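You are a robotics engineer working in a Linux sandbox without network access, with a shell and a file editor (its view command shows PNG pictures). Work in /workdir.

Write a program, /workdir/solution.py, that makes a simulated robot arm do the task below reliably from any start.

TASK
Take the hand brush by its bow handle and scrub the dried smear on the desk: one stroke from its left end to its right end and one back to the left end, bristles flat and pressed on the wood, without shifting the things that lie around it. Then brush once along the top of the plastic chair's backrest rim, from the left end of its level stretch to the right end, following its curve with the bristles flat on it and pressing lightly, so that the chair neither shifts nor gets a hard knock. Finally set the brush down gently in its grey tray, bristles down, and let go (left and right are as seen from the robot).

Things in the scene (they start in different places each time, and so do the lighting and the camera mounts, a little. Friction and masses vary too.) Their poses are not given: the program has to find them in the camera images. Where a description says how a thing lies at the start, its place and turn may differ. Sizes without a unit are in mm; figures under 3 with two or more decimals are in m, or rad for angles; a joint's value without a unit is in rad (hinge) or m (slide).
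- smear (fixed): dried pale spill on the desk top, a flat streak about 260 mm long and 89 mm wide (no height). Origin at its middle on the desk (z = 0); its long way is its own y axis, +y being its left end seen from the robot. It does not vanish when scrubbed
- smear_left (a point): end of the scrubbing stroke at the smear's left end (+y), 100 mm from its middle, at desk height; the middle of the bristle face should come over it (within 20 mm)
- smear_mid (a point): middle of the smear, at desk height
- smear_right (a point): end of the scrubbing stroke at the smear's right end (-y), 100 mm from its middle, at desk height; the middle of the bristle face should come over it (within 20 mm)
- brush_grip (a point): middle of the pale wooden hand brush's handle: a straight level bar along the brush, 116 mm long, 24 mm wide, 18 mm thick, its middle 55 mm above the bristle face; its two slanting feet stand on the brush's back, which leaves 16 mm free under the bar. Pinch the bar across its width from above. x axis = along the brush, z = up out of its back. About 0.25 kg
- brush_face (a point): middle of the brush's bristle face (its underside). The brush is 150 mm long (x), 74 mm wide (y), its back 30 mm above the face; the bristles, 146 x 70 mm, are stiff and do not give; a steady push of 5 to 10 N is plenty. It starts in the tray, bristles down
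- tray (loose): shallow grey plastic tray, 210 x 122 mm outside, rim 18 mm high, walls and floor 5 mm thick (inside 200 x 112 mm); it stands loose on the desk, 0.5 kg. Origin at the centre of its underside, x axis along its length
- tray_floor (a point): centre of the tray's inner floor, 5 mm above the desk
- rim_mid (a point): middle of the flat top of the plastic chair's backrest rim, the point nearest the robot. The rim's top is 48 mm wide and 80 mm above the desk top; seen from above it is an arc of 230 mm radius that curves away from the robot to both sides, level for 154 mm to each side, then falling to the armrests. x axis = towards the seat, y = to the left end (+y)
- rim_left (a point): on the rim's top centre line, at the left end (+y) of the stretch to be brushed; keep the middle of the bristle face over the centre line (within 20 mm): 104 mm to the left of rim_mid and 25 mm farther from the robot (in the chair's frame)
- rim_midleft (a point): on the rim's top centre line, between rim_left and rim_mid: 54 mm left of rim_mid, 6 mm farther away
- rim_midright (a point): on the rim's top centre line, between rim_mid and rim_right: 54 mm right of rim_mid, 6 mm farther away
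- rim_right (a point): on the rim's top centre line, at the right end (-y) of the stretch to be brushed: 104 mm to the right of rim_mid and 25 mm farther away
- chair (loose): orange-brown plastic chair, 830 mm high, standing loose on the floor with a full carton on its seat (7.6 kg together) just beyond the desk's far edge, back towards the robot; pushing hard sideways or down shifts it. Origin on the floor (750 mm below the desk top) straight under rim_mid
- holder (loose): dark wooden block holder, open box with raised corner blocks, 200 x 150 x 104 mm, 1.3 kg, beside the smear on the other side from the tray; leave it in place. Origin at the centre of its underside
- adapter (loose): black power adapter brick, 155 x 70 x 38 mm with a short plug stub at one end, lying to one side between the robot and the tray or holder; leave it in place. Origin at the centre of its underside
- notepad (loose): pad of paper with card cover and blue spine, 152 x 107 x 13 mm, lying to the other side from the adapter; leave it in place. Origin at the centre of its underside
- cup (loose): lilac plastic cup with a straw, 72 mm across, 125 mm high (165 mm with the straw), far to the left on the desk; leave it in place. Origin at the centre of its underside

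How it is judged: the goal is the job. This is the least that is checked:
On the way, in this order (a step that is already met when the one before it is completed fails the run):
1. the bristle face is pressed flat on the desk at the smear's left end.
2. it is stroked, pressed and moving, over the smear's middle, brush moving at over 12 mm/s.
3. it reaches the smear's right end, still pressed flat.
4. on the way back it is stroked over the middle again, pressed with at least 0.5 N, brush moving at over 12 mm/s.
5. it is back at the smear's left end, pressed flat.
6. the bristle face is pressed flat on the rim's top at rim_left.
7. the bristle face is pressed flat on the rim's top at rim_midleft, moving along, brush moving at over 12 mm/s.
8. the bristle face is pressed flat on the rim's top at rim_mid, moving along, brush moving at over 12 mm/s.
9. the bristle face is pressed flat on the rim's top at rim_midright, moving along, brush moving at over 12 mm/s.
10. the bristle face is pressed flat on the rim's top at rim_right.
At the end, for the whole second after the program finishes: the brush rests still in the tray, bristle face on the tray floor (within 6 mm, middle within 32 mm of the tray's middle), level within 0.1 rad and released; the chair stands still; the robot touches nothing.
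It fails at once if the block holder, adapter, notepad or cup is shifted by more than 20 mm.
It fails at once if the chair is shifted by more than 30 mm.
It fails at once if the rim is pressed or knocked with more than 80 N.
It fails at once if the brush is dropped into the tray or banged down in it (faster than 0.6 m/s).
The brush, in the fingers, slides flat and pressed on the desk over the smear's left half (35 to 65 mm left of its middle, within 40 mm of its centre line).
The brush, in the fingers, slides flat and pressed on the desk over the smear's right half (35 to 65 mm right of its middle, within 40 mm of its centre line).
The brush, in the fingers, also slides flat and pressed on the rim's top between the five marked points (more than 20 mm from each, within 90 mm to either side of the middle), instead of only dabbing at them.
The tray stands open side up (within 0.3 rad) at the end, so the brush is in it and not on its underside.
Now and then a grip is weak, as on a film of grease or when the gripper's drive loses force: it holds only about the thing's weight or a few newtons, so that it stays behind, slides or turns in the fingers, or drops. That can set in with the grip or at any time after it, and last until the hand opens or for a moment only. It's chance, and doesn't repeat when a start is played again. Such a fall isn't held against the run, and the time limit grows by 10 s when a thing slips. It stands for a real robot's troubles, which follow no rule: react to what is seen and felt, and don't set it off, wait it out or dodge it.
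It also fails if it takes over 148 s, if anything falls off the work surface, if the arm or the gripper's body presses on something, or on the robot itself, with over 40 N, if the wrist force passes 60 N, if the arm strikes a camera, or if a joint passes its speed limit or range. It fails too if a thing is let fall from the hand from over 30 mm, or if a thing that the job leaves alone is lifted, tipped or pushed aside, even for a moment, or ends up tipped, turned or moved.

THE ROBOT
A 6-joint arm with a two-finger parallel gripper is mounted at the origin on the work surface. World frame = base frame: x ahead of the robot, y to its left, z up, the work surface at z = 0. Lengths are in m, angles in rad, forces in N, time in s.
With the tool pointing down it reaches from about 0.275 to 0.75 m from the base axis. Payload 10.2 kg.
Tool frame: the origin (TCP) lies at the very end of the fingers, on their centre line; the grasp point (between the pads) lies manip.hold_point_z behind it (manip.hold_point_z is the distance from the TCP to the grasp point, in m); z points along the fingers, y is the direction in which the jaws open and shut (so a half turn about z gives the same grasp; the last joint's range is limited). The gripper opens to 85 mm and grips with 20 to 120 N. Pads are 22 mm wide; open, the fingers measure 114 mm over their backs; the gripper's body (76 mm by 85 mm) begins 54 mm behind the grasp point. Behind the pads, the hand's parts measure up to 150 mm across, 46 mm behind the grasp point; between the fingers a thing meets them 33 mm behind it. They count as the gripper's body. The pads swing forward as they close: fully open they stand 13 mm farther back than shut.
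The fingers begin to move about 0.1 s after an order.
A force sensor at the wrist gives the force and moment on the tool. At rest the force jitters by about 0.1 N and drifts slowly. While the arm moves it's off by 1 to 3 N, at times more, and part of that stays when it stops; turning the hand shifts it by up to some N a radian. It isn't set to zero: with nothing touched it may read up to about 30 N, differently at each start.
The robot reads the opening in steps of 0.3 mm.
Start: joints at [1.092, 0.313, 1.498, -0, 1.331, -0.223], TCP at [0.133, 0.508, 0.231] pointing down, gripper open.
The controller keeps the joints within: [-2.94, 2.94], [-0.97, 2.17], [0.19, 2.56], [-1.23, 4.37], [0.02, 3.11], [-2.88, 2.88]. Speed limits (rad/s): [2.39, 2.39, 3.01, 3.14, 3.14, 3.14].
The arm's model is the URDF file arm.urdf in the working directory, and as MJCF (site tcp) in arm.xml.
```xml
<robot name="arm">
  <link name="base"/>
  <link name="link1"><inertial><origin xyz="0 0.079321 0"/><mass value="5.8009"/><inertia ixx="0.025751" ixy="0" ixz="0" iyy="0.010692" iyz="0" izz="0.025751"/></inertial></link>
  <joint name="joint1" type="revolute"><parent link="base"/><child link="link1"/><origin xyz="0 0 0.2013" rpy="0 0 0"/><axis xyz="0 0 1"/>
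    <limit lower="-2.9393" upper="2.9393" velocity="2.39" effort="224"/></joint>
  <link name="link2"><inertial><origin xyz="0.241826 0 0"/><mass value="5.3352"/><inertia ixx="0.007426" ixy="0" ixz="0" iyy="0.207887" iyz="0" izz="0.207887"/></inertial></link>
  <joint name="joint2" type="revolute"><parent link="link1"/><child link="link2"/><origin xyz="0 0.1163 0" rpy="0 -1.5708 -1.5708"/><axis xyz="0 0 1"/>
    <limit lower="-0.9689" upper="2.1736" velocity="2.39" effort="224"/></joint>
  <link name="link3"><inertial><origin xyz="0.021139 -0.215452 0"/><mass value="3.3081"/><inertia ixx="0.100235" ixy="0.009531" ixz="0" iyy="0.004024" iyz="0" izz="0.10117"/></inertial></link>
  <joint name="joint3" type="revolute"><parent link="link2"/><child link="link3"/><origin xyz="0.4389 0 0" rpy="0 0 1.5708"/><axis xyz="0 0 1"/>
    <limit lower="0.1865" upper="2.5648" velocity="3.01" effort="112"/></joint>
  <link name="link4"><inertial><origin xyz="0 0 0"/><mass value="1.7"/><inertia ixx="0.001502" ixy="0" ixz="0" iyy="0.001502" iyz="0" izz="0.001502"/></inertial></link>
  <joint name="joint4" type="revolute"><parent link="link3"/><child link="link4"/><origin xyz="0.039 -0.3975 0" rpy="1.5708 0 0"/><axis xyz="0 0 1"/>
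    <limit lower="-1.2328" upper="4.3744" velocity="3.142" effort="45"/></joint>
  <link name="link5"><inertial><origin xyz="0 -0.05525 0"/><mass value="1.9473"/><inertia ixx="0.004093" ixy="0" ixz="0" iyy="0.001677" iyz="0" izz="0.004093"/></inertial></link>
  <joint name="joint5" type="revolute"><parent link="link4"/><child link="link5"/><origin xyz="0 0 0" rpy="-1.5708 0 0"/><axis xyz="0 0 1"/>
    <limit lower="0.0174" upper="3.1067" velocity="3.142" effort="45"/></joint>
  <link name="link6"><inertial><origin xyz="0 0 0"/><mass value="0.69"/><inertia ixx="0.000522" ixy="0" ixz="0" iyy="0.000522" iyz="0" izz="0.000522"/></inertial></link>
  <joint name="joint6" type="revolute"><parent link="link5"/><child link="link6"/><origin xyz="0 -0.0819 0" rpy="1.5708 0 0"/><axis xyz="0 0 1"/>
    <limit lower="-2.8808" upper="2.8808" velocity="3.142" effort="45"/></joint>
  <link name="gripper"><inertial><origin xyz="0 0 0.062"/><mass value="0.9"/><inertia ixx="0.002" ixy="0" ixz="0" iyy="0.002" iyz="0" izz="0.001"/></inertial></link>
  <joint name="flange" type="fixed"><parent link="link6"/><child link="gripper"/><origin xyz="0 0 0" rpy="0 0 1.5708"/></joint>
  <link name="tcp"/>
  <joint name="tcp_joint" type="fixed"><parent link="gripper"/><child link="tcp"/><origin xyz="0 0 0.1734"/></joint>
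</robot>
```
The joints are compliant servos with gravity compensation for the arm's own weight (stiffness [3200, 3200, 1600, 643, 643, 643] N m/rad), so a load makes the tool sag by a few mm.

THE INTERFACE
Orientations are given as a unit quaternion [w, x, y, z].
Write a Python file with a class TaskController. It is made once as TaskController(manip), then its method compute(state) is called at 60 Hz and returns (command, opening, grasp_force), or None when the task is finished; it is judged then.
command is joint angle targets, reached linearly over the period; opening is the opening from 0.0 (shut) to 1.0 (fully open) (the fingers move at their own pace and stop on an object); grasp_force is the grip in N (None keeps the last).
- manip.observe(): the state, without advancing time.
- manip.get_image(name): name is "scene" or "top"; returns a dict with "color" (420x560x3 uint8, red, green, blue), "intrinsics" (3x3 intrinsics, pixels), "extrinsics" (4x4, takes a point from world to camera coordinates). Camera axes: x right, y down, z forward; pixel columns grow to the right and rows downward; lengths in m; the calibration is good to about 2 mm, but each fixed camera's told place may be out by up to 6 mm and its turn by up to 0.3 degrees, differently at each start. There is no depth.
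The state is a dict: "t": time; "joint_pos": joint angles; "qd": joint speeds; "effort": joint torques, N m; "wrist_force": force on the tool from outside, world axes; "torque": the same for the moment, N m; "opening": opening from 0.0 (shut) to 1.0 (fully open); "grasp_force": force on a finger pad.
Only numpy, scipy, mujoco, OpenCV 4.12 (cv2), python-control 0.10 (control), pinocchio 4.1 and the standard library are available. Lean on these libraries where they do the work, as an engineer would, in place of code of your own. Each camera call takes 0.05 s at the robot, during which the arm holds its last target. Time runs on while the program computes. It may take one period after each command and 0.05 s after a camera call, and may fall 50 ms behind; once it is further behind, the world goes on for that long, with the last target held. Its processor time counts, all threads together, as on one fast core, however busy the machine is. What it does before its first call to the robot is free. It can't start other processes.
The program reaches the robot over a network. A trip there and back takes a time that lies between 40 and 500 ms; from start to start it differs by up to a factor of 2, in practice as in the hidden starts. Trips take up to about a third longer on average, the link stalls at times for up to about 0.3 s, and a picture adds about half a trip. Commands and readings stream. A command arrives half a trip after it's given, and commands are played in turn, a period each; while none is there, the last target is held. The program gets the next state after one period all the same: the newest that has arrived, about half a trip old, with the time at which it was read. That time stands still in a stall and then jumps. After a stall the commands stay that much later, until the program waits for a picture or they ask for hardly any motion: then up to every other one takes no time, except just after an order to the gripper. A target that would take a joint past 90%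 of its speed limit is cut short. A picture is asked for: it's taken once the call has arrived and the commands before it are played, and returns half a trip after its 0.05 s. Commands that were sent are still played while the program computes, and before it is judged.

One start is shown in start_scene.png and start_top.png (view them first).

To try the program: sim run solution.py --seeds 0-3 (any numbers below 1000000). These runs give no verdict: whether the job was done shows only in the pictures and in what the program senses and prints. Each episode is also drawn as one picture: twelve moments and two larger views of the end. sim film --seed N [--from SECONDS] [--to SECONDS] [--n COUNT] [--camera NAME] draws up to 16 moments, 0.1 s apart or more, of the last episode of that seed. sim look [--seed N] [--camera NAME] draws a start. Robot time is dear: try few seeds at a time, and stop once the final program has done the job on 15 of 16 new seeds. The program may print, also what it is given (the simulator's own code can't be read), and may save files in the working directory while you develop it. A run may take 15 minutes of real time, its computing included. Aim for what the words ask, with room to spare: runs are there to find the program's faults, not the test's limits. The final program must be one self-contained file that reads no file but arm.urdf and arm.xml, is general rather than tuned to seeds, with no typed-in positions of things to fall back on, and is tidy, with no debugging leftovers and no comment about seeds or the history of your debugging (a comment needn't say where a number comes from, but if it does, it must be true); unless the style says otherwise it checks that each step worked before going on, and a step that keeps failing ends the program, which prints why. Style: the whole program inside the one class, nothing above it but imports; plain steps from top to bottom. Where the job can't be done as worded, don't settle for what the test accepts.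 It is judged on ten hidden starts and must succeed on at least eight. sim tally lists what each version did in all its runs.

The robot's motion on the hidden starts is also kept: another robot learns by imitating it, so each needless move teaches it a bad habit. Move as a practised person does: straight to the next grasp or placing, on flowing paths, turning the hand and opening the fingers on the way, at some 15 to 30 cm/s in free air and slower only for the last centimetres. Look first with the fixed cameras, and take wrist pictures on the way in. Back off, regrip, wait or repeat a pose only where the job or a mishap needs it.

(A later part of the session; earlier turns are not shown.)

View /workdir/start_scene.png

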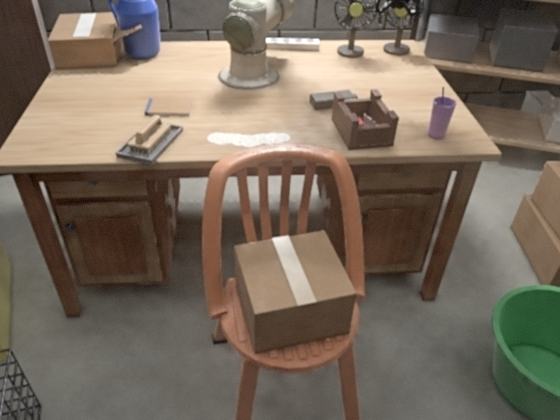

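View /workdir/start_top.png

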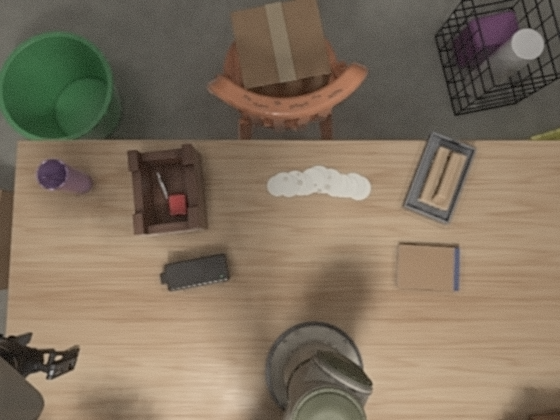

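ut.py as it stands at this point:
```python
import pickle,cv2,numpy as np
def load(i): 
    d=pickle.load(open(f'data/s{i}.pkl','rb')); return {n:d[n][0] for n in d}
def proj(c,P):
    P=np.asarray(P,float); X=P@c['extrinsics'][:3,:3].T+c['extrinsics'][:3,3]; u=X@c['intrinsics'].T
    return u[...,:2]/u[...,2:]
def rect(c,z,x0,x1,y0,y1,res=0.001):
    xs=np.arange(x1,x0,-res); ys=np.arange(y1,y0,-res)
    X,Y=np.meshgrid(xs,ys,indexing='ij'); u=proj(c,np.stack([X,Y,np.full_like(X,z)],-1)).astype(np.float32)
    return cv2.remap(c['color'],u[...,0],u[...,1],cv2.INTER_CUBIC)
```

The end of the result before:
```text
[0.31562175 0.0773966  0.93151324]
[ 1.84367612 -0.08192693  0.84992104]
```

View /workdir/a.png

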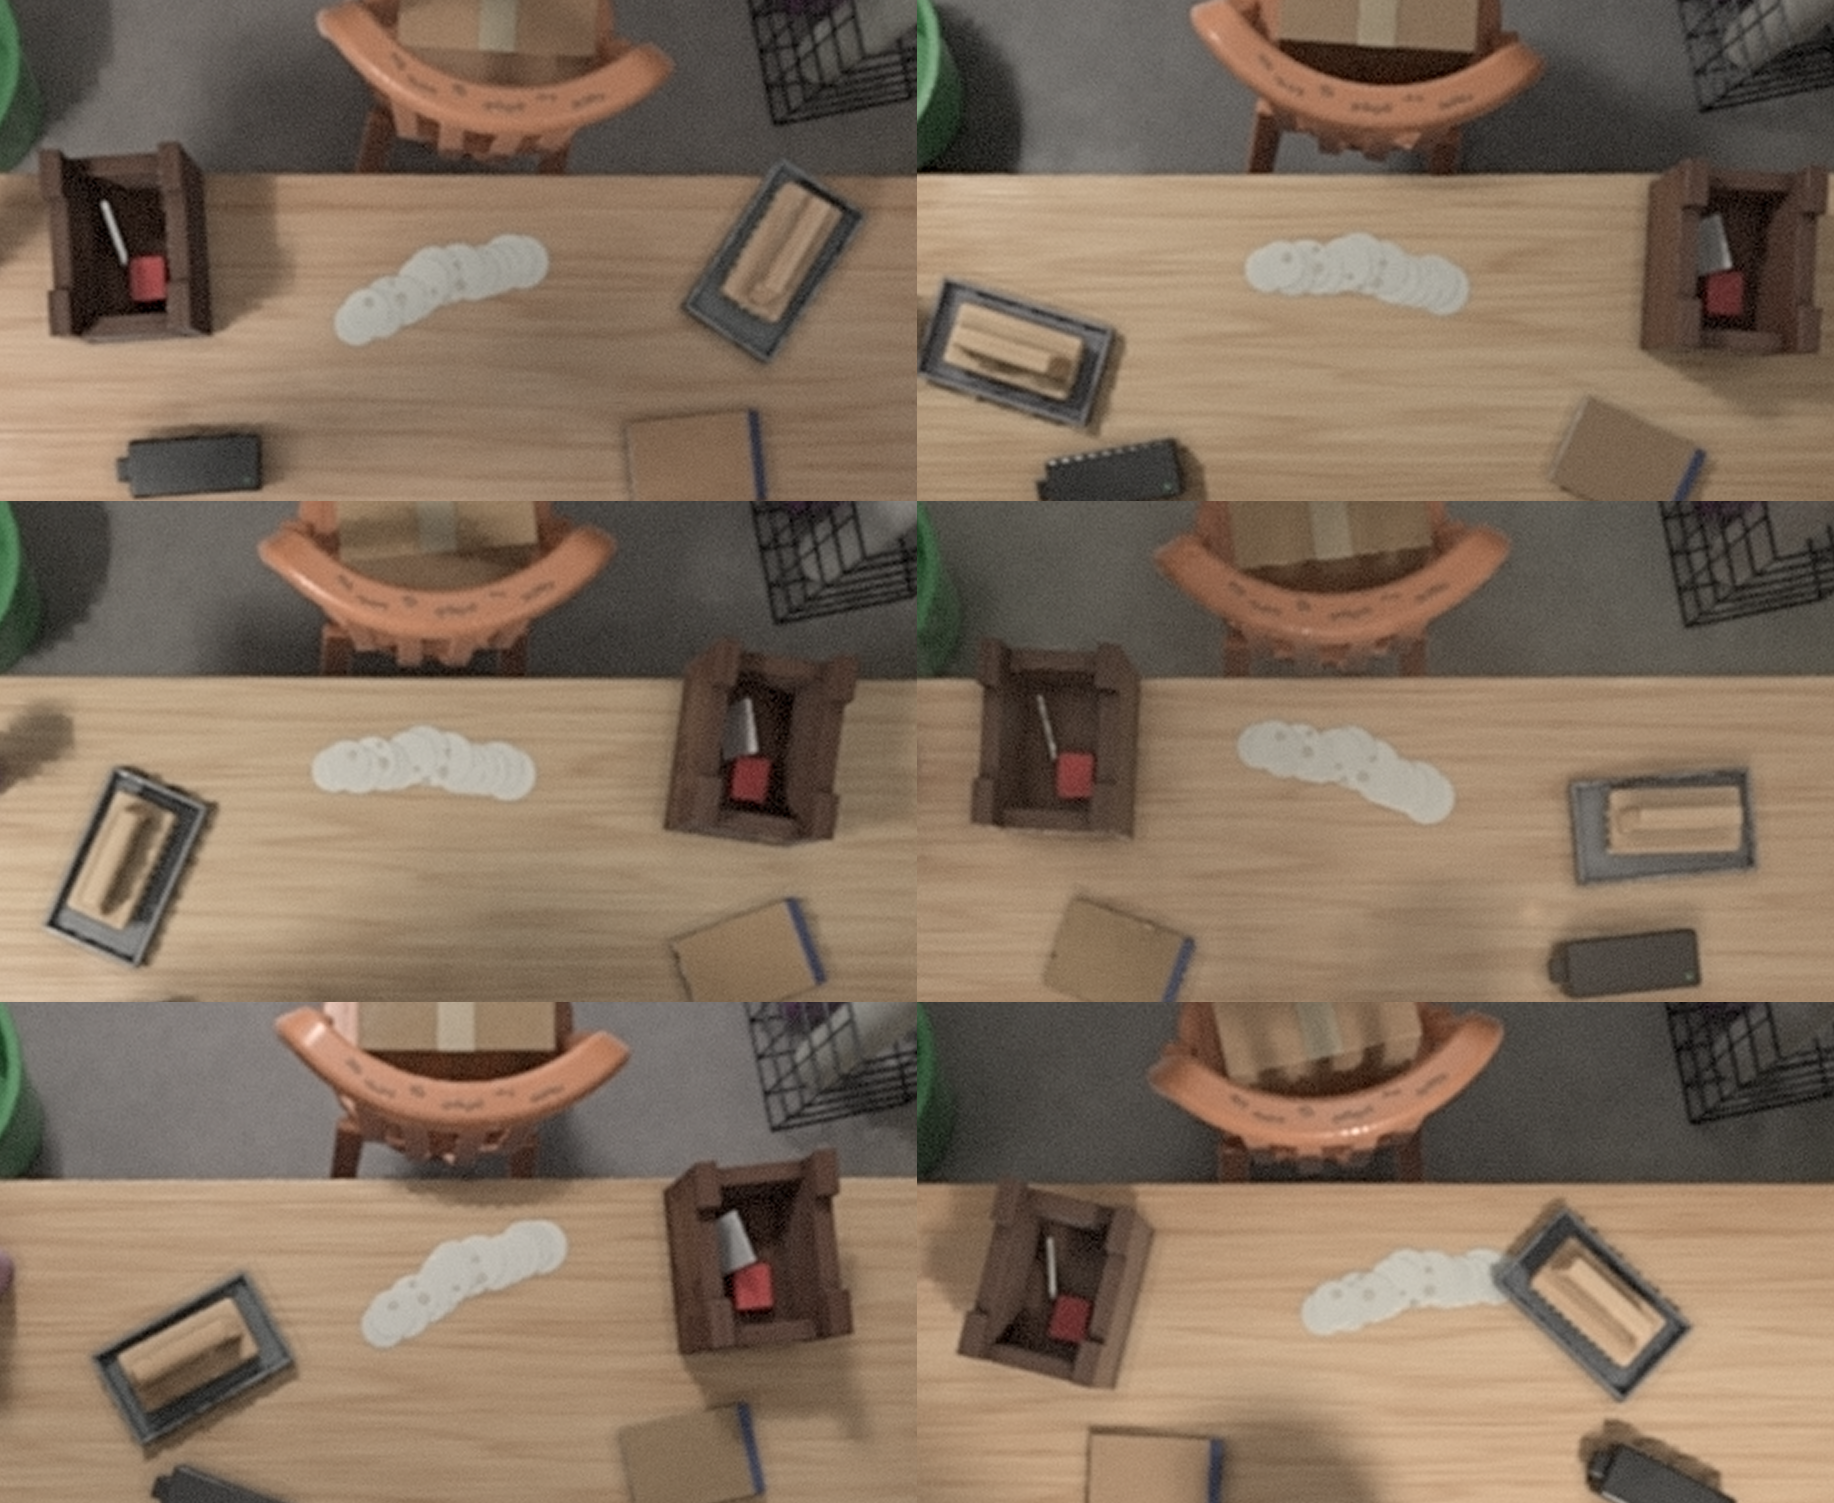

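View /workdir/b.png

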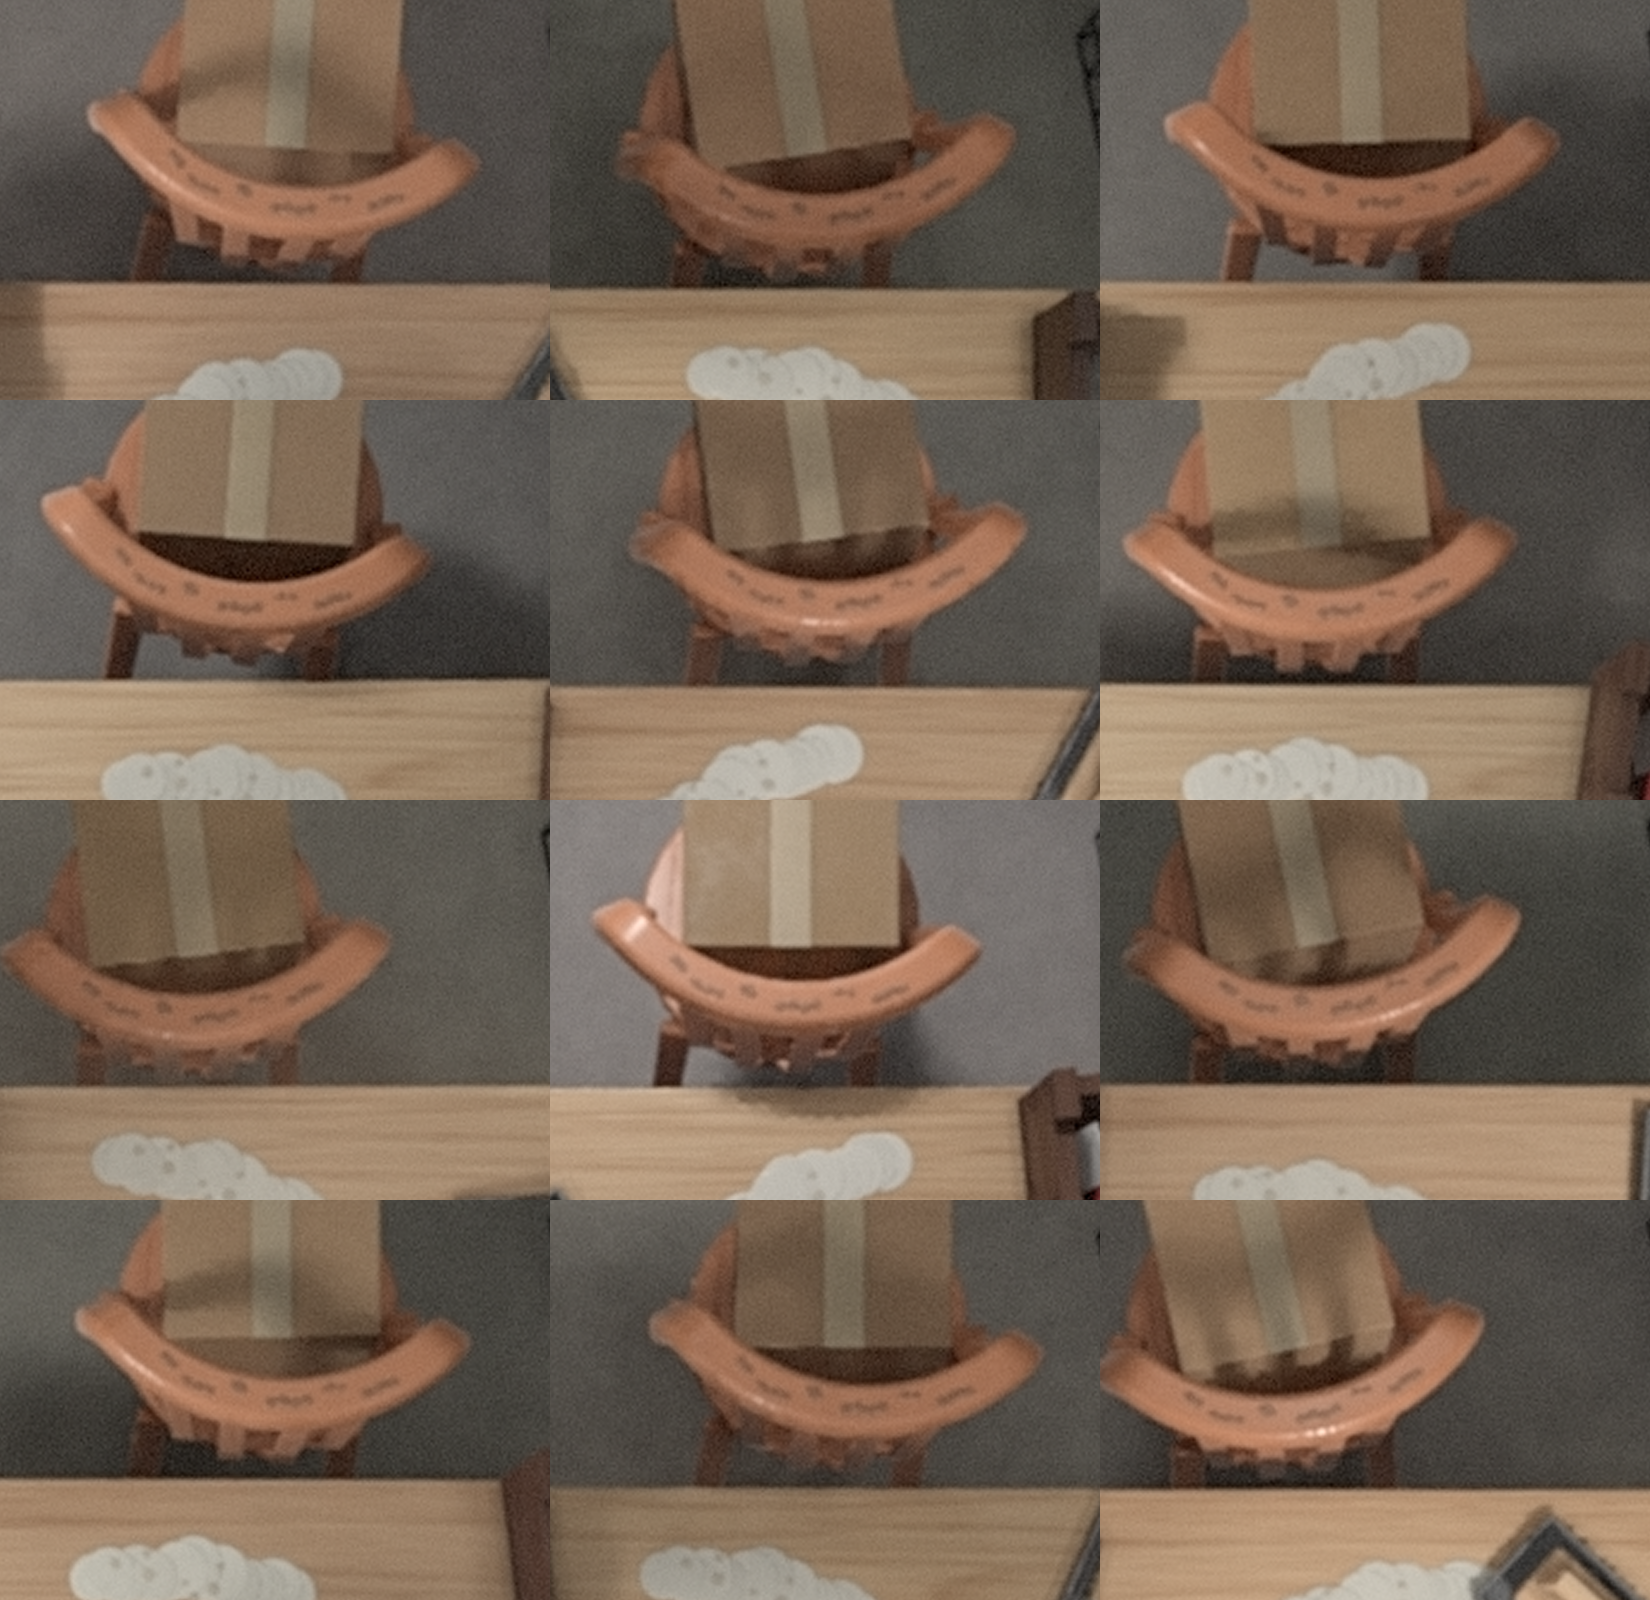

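```bash
cd /workdir; time (for s in $(seq 100 147); do sim look --seed $s --camera top; done | tail -2); ls pics | head -5; python -c "
from ut import *
C={0:(.49,-.38),1:(.46,.29),2:(.41,-.46),3:(.38,.43),4:(.51,-.34),5:(.37,.39),6:(.42,-.35),7:(.38,.32)}
I=[rect(load(i)['top'],0.03,x-.14,x+.14,y-.14,y+.14,.0007)[:400,:400] for i,(x,y) in C.items()]
I+=[rect(load(i)['top'],0.0,-.14,.14,-.14,.14,.0007)[:400,:400] for i in range(4)]
def sc(i):
    c=load(i)['scene'];u=proj(c,[*C[i],.03]);return cv2.resize(cv2.getRectSubPix(c['color'],(100,100),tuple(u)),(400,400),interpolation=cv2.INTER_CUBIC)
I+=[sc(i) for i in (0,3,6,7)]
cv2.imwrite('a.png',np.vstack([np.hstack(I[4*r:4*r+4]) for r in range(4)])[:,:,::-1])
print(cv2.imread('pics/look_2.png').shape)
"
```

View /workdir/a.png

```text
picture: /workdir/pics/look_48.png
picture: /workdir/pics/look_49.png
look_1.png
look_10.png
look_11.png
look_12.png
look_13.png
(420, 560, 3)

real	1m40.336s
user	0m1.439s
sys	0m0.313s
```

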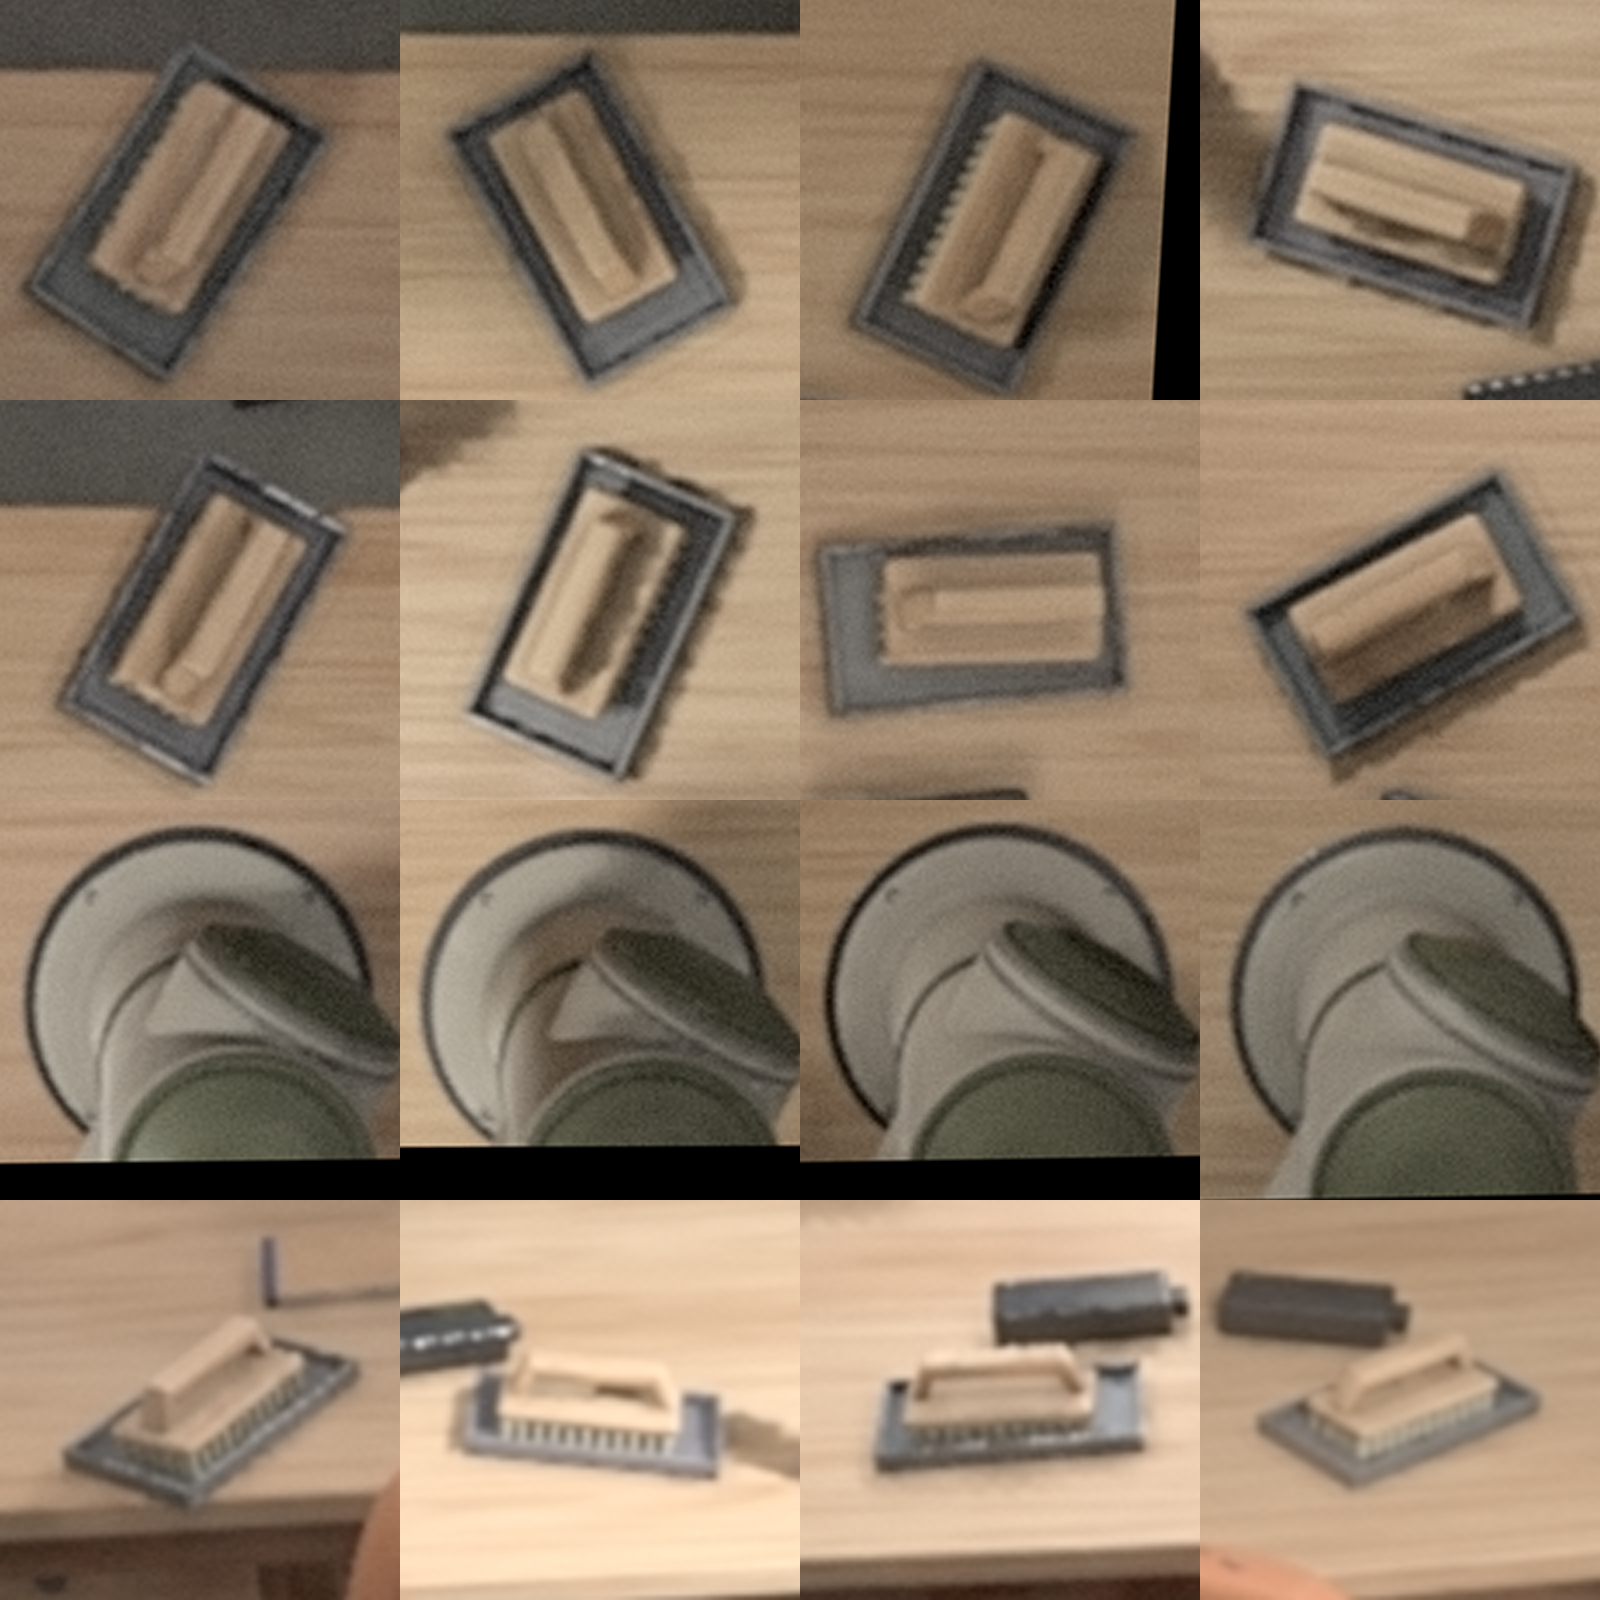

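```bash
cd /workdir; python -c "
from ut import *
I=[cv2.imread(f'pics/look_{i}.png')[50:320] for i in range(2,50)]
I=[cv2.resize(i,None,fx=.6,fy=.6,interpolation=cv2.INTER_AREA) for i in I]
cv2.imwrite('a.png',np.vstack([np.hstack(I[6*r:6*r+6]) for r in range(8)]))
c=load(0)['top'];I=[]
for i in range(12):
  c=load(i)['top']['color'].astype(float);c=cv2.GaussianBlur(c,(0,0),.8)
  w=(c[...,0]-c[...,2])/c.sum(-1); o=(c[...,0]-c[...,1])/c.sum(-1)
  if i<6: I.append(np.hstack([np.clip(w*800+30,0,255),np.clip(o*1200+30,0,255)])[:320])
cv2.imwrite('b.png',np.vstack([np.hstack(I[2*r:2*r+2]) for r in range(3)]))
"
```

View /workdir/a.png

View /workdir/b.png

```text
[ WARN:0@0.593] global loadsave.cpp:1063 imwrite_ Unsupported depth image for selected encoder is fallbacked to CV_8U.
```

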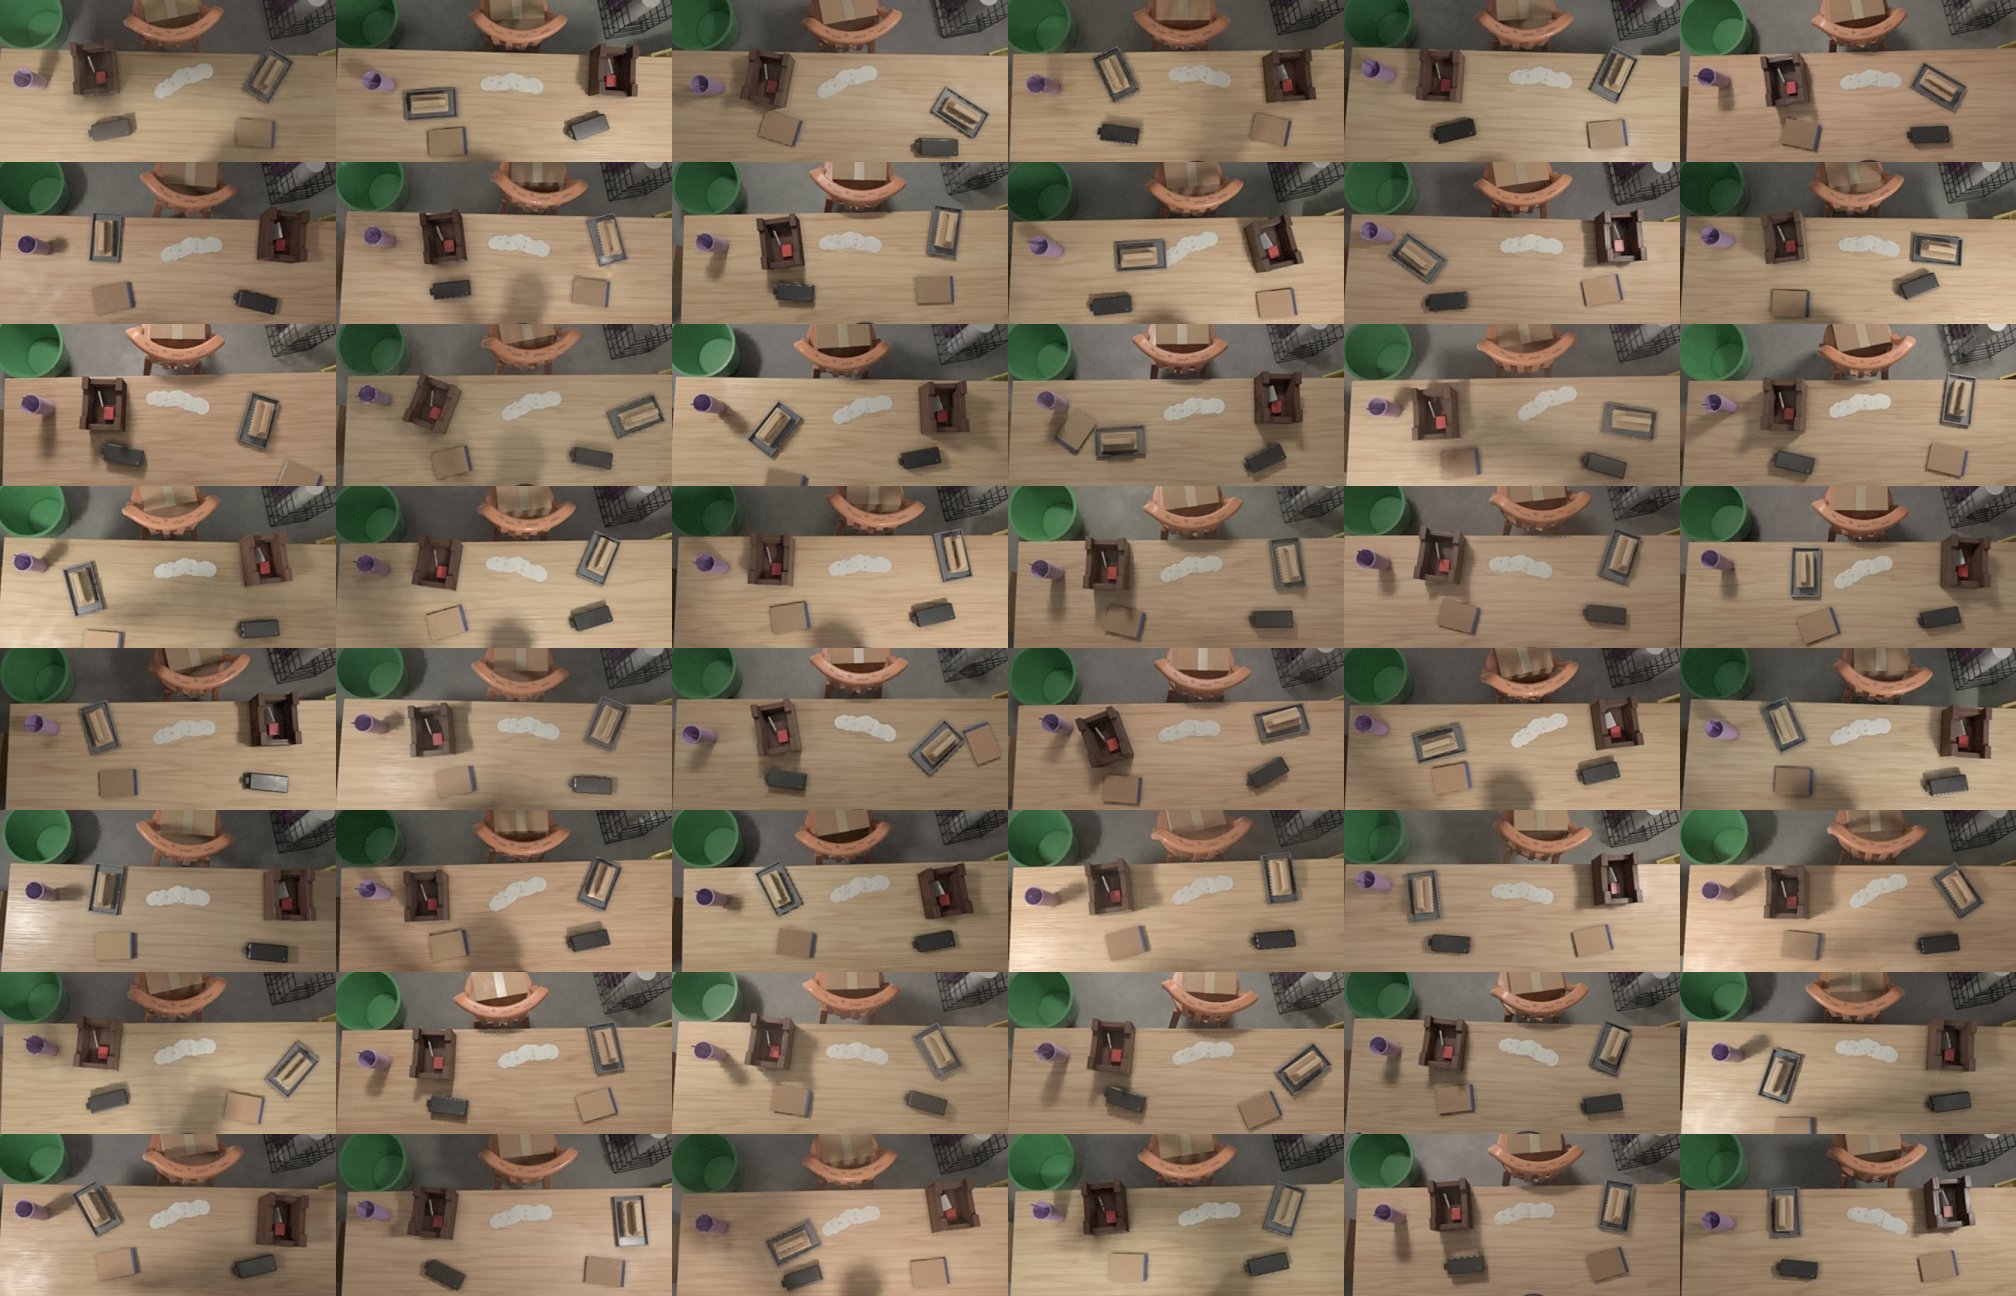

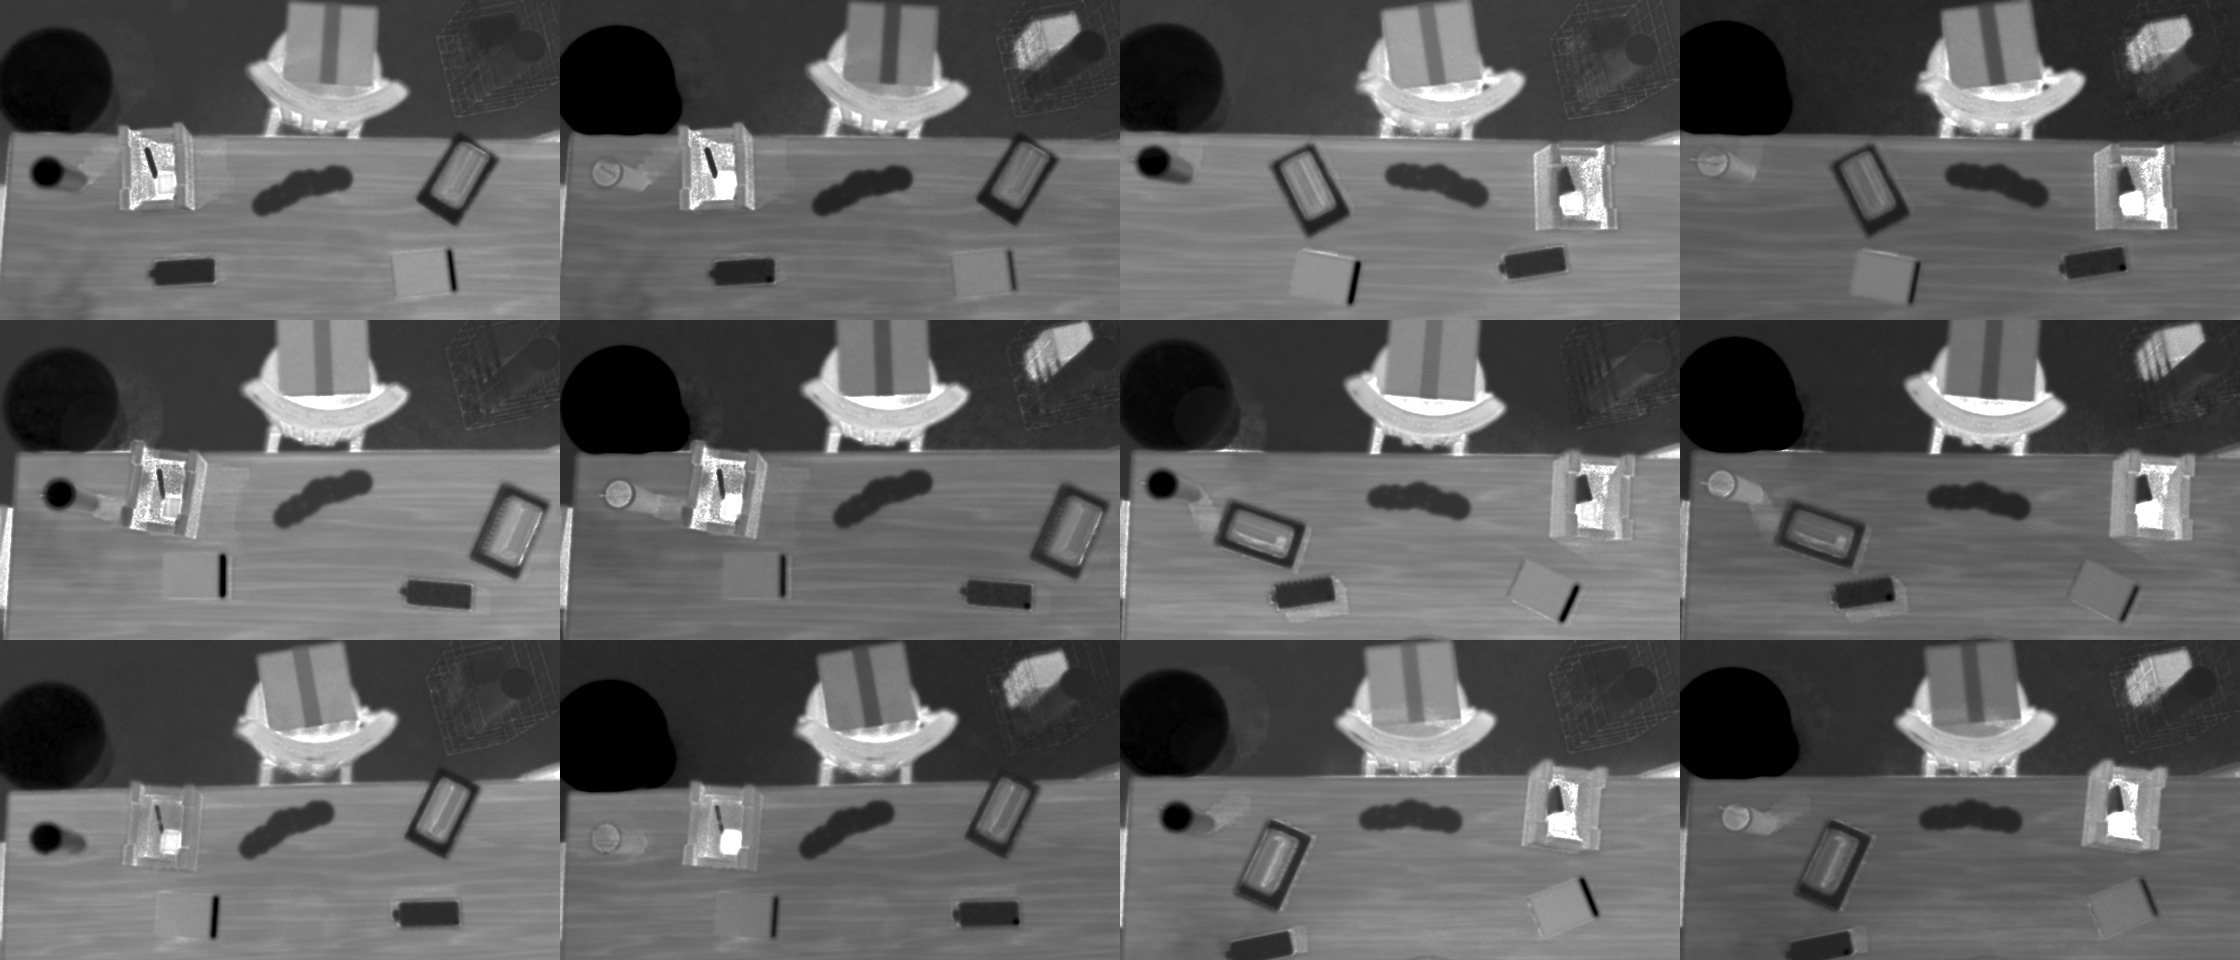

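```bash
cd /workdir; cat > shp.py <<'E'
from ut import *
from scipy import ndimage as ni, optimize as op
np.set_printoptions(precision=4,suppress=True,linewidth=160)
import copy
S=[load(i)['top'] for i in range(14)]
N=np.mean([c['extrinsics'] for c in S],0); u,_,v=np.linalg.svd(N[:3,:3]);N[:3,:3]=u@v
np.save('nom.npy',N)
L=[dict(color=cv2.imread(f'pics/look_{i}.png')[:,:,::-1].copy(),intrinsics=S[0]['intrinsics'],extrinsics=N) for i in range(2,50)]
def samp(f,c,P):
    u=proj(c,P); return ni.map_coordinates(f,[u[...,1],u[...,0]],order=1)
print('ring')
for c in S:
    g=cv2.GaussianBlur(c['color'].astype(np.float32).sum(-1),(0,0),.7)
    a=np.linspace(-1.0,2.0,80)
    f=lambda p:samp(g,c,np.stack([p[0]+p[2]*np.cos(a),p[1]+p[2]*np.sin(a),0*a],-1)).mean()
    b=min(([x,y,.119] for x in np.arange(-.012,.013,.003) for y in np.arange(-.012,.013,.003)),key=f)
    r=op.minimize(f,b,method='Nelder-Mead',options=dict(initial_simplex=np.vstack([b,b+np.eye(3)*.002]),xatol=1e-5)).x
    w=c['color'].astype(np.float32);w=cv2.GaussianBlur((w[...,0]-w[...,2]),(0,0),.7)
    xs=np.arange(.56,.62,.0005);e=[]
    for y in (-.2,.2):
        P=np.stack(np.broadcast_arrays(xs[:,None],y+np.linspace(-.02,.02,20),0.),-1);pr=samp(w,c,P).mean(1);e.append(xs[np.argmin(np.gradient(ni.gaussian_filter1d(pr,3)))])
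    print(r*1000,np.array(e)*1000, np.mean(e)*1000-r[0]*1000)
A=[];ang=[];cen=[]
for k,c in enumerate(S+L):
    m=cv2.GaussianBlur(rect(c,0,.35,.57,-.25,.2).astype(np.float32),(0,0),1.5)
    w=(m[...,0]-m[...,2])/m.sum(-1); M=((w<np.median(w)*.62)&(m[...,2]>np.median(m[...,2]))).astype(np.uint8)
    n,l,st,ce=cv2.connectedComponentsWithStats(M);j=1+st[1:,4].argmax();r,cc=np.nonzero(l==j)
    P=np.c_[.57-r*.001,.2-cc*.001];mu=P.mean(0);d=np.linalg.svd(P-mu,full_matrices=False)[2][0];d*=np.sign(d[1])
    th=np.arctan2(-d[0],d[1]);ang.append(th);cen.append(mu)
    if k<11:
        X,Y=np.meshgrid(np.arange(.07,-.07,-.0005),np.arange(.15,-.15,-.0005),indexing='ij')
        A.append(samp(c['color'][...,2].astype(float),c,np.stack([mu[0]+X*np.cos(th)-Y*np.sin(th),mu[1]+X*np.sin(th)+Y*np.cos(th),0*X],-1)))
        Q=(P-mu)@np.array([[np.cos(th),-np.sin(th)],[np.sin(th),np.cos(th)]])
        if k<3:
          for t in np.arange(-.15,.16,.05):
            q=Q@np.array([[np.cos(t),-np.sin(t)],[np.sin(t),np.cos(t)]]);print(round(t,2),np.ptp(q,axis=0),(q.max(0)+q.min(0))/2)
print(np.sort(ang),np.mean(ang),np.min(cen,0),np.max(cen,0))
cv2.imwrite('a.png',np.mean(A,0).astype(np.uint8))
cv2.imwrite('b.png',rect(S[7],.08,.55,.85,-.27,.25,.0004)[:,:,::-1])
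E
python shp.py
```

View /workdir/a.png

View /workdir/b.png

```text
ring
[ -2.0103   1.2321 118.4705] [590. 592.] 593.0103174798294
[ -3.8159   3.8854 117.832 ] [584.5 585.5] 588.8158829975168
[  0.8354   1.7826 117.7716] [593. 593.] 592.1646258566337
[ -2.0545  -3.0818 117.928 ] [591.5 590.5] 593.0544704791669
[ -0.7322   3.5718 116.2305] [584.5 585.5] 585.7322368901371
[ -0.192    1.888  117.2854] [587.5 589.5] 588.6919989276391
[ -1.5826  -2.0448 117.1404] [589.5 588. ] 590.3325720413637
[ -1.0194  -2.663  117.3739] [588.5 587. ] 588.7693862025061
[ -2.5876  -2.3224 116.8619] [588.5 589. ] 591.3375955093308
[  2.7964   4.9601 118.0505] [593.5 594.5] 591.2036499826078
[ -3.7719   0.856  117.7654] [585.5 586. ] 589.5219405499399
[ -4.7584   2.5558 115.4893] [582.5 582.5] 587.2583771282643
[ -0.8428   5.1003 117.2342] [586.5 588. ] 588.0927807144277
[  1.6832   4.8868 117.9746] [594.  594.5] 592.5667920881933
-0.15 [0.1006 0.2695] [-0.0023  0.0002]
-0.1 [0.0954 0.271 ] [0.0004 0.0006]
-0.05 [0.0903 0.2718] [0.0031 0.001 ]
0.0 [0.0886 0.2722] [0.0041 0.0015]
0.05 [0.0938 0.2721] [0.0016 0.0019]
0.1 [0.0988 0.2714] [-0.001   0.0024]
0.15 [0.1038 0.2702] [-0.0034  0.0028]
-0.15 [0.0983 0.2651] [-0.0022  0.0005]
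-0.1 [0.0932 0.2664] [0.0006 0.001 ]
-0.05 [0.0883 0.2674] [0.0033 0.0015]
0.0 [0.0869 0.2678] [0.0042 0.0019]
0.05 [0.092  0.2676] [0.0017 0.0024]
0.1 [0.097  0.2667] [-0.0008  0.0028]
0.15 [0.1017 0.2654] [-0.0034  0.0031]
-0.15 [0.0998 0.2681] [-0.0023  0.0004]
-0.1 [0.0944 0.2694] [0.0004 0.0009]
-0.05 [0.089  0.2702] [0.0032 0.0013]
0.0 [0.0878 0.2704] [0.004  0.0017]
0.05 [0.093  0.2701] [0.0015 0.0021]
0.1 [0.0981 0.2695] [-0.0009  0.0024]
0.15 [0.1029 0.2683] [-0.0034  0.0028]
[-0.2998 -0.29   -0.2841 -0.2438 -0.2333 -0.2248 -0.2205 -0.1662 -0.1522 -0.1415 -0.1378 -0.1345 -0.1326 -0.1185 -0.1146 -0.1113 -0.1109 -0.1012 -0.0864
 -0.073  -0.049  -0.0432 -0.0302 -0.0112  0.019   0.0347  0.0468  0.0519  0.0734  0.0852  0.1472  0.1779  0.1791  0.188   0.19    0.1909  0.2016  0.2036
  0.213   0.2187  0.2214  0.2469  0.2489  0.2654  0.2953  0.3159  0.316   0.3172  0.3264  0.3493  0.3561  0.3898  0.4082  0.4344  0.4352  0.4358  0.4429
  0.4434  0.4447  0.4467  0.4573  0.46  ] 0.1091512897664701 [ 0.4407 -0.067 ] [0.4911 0.0543]
```

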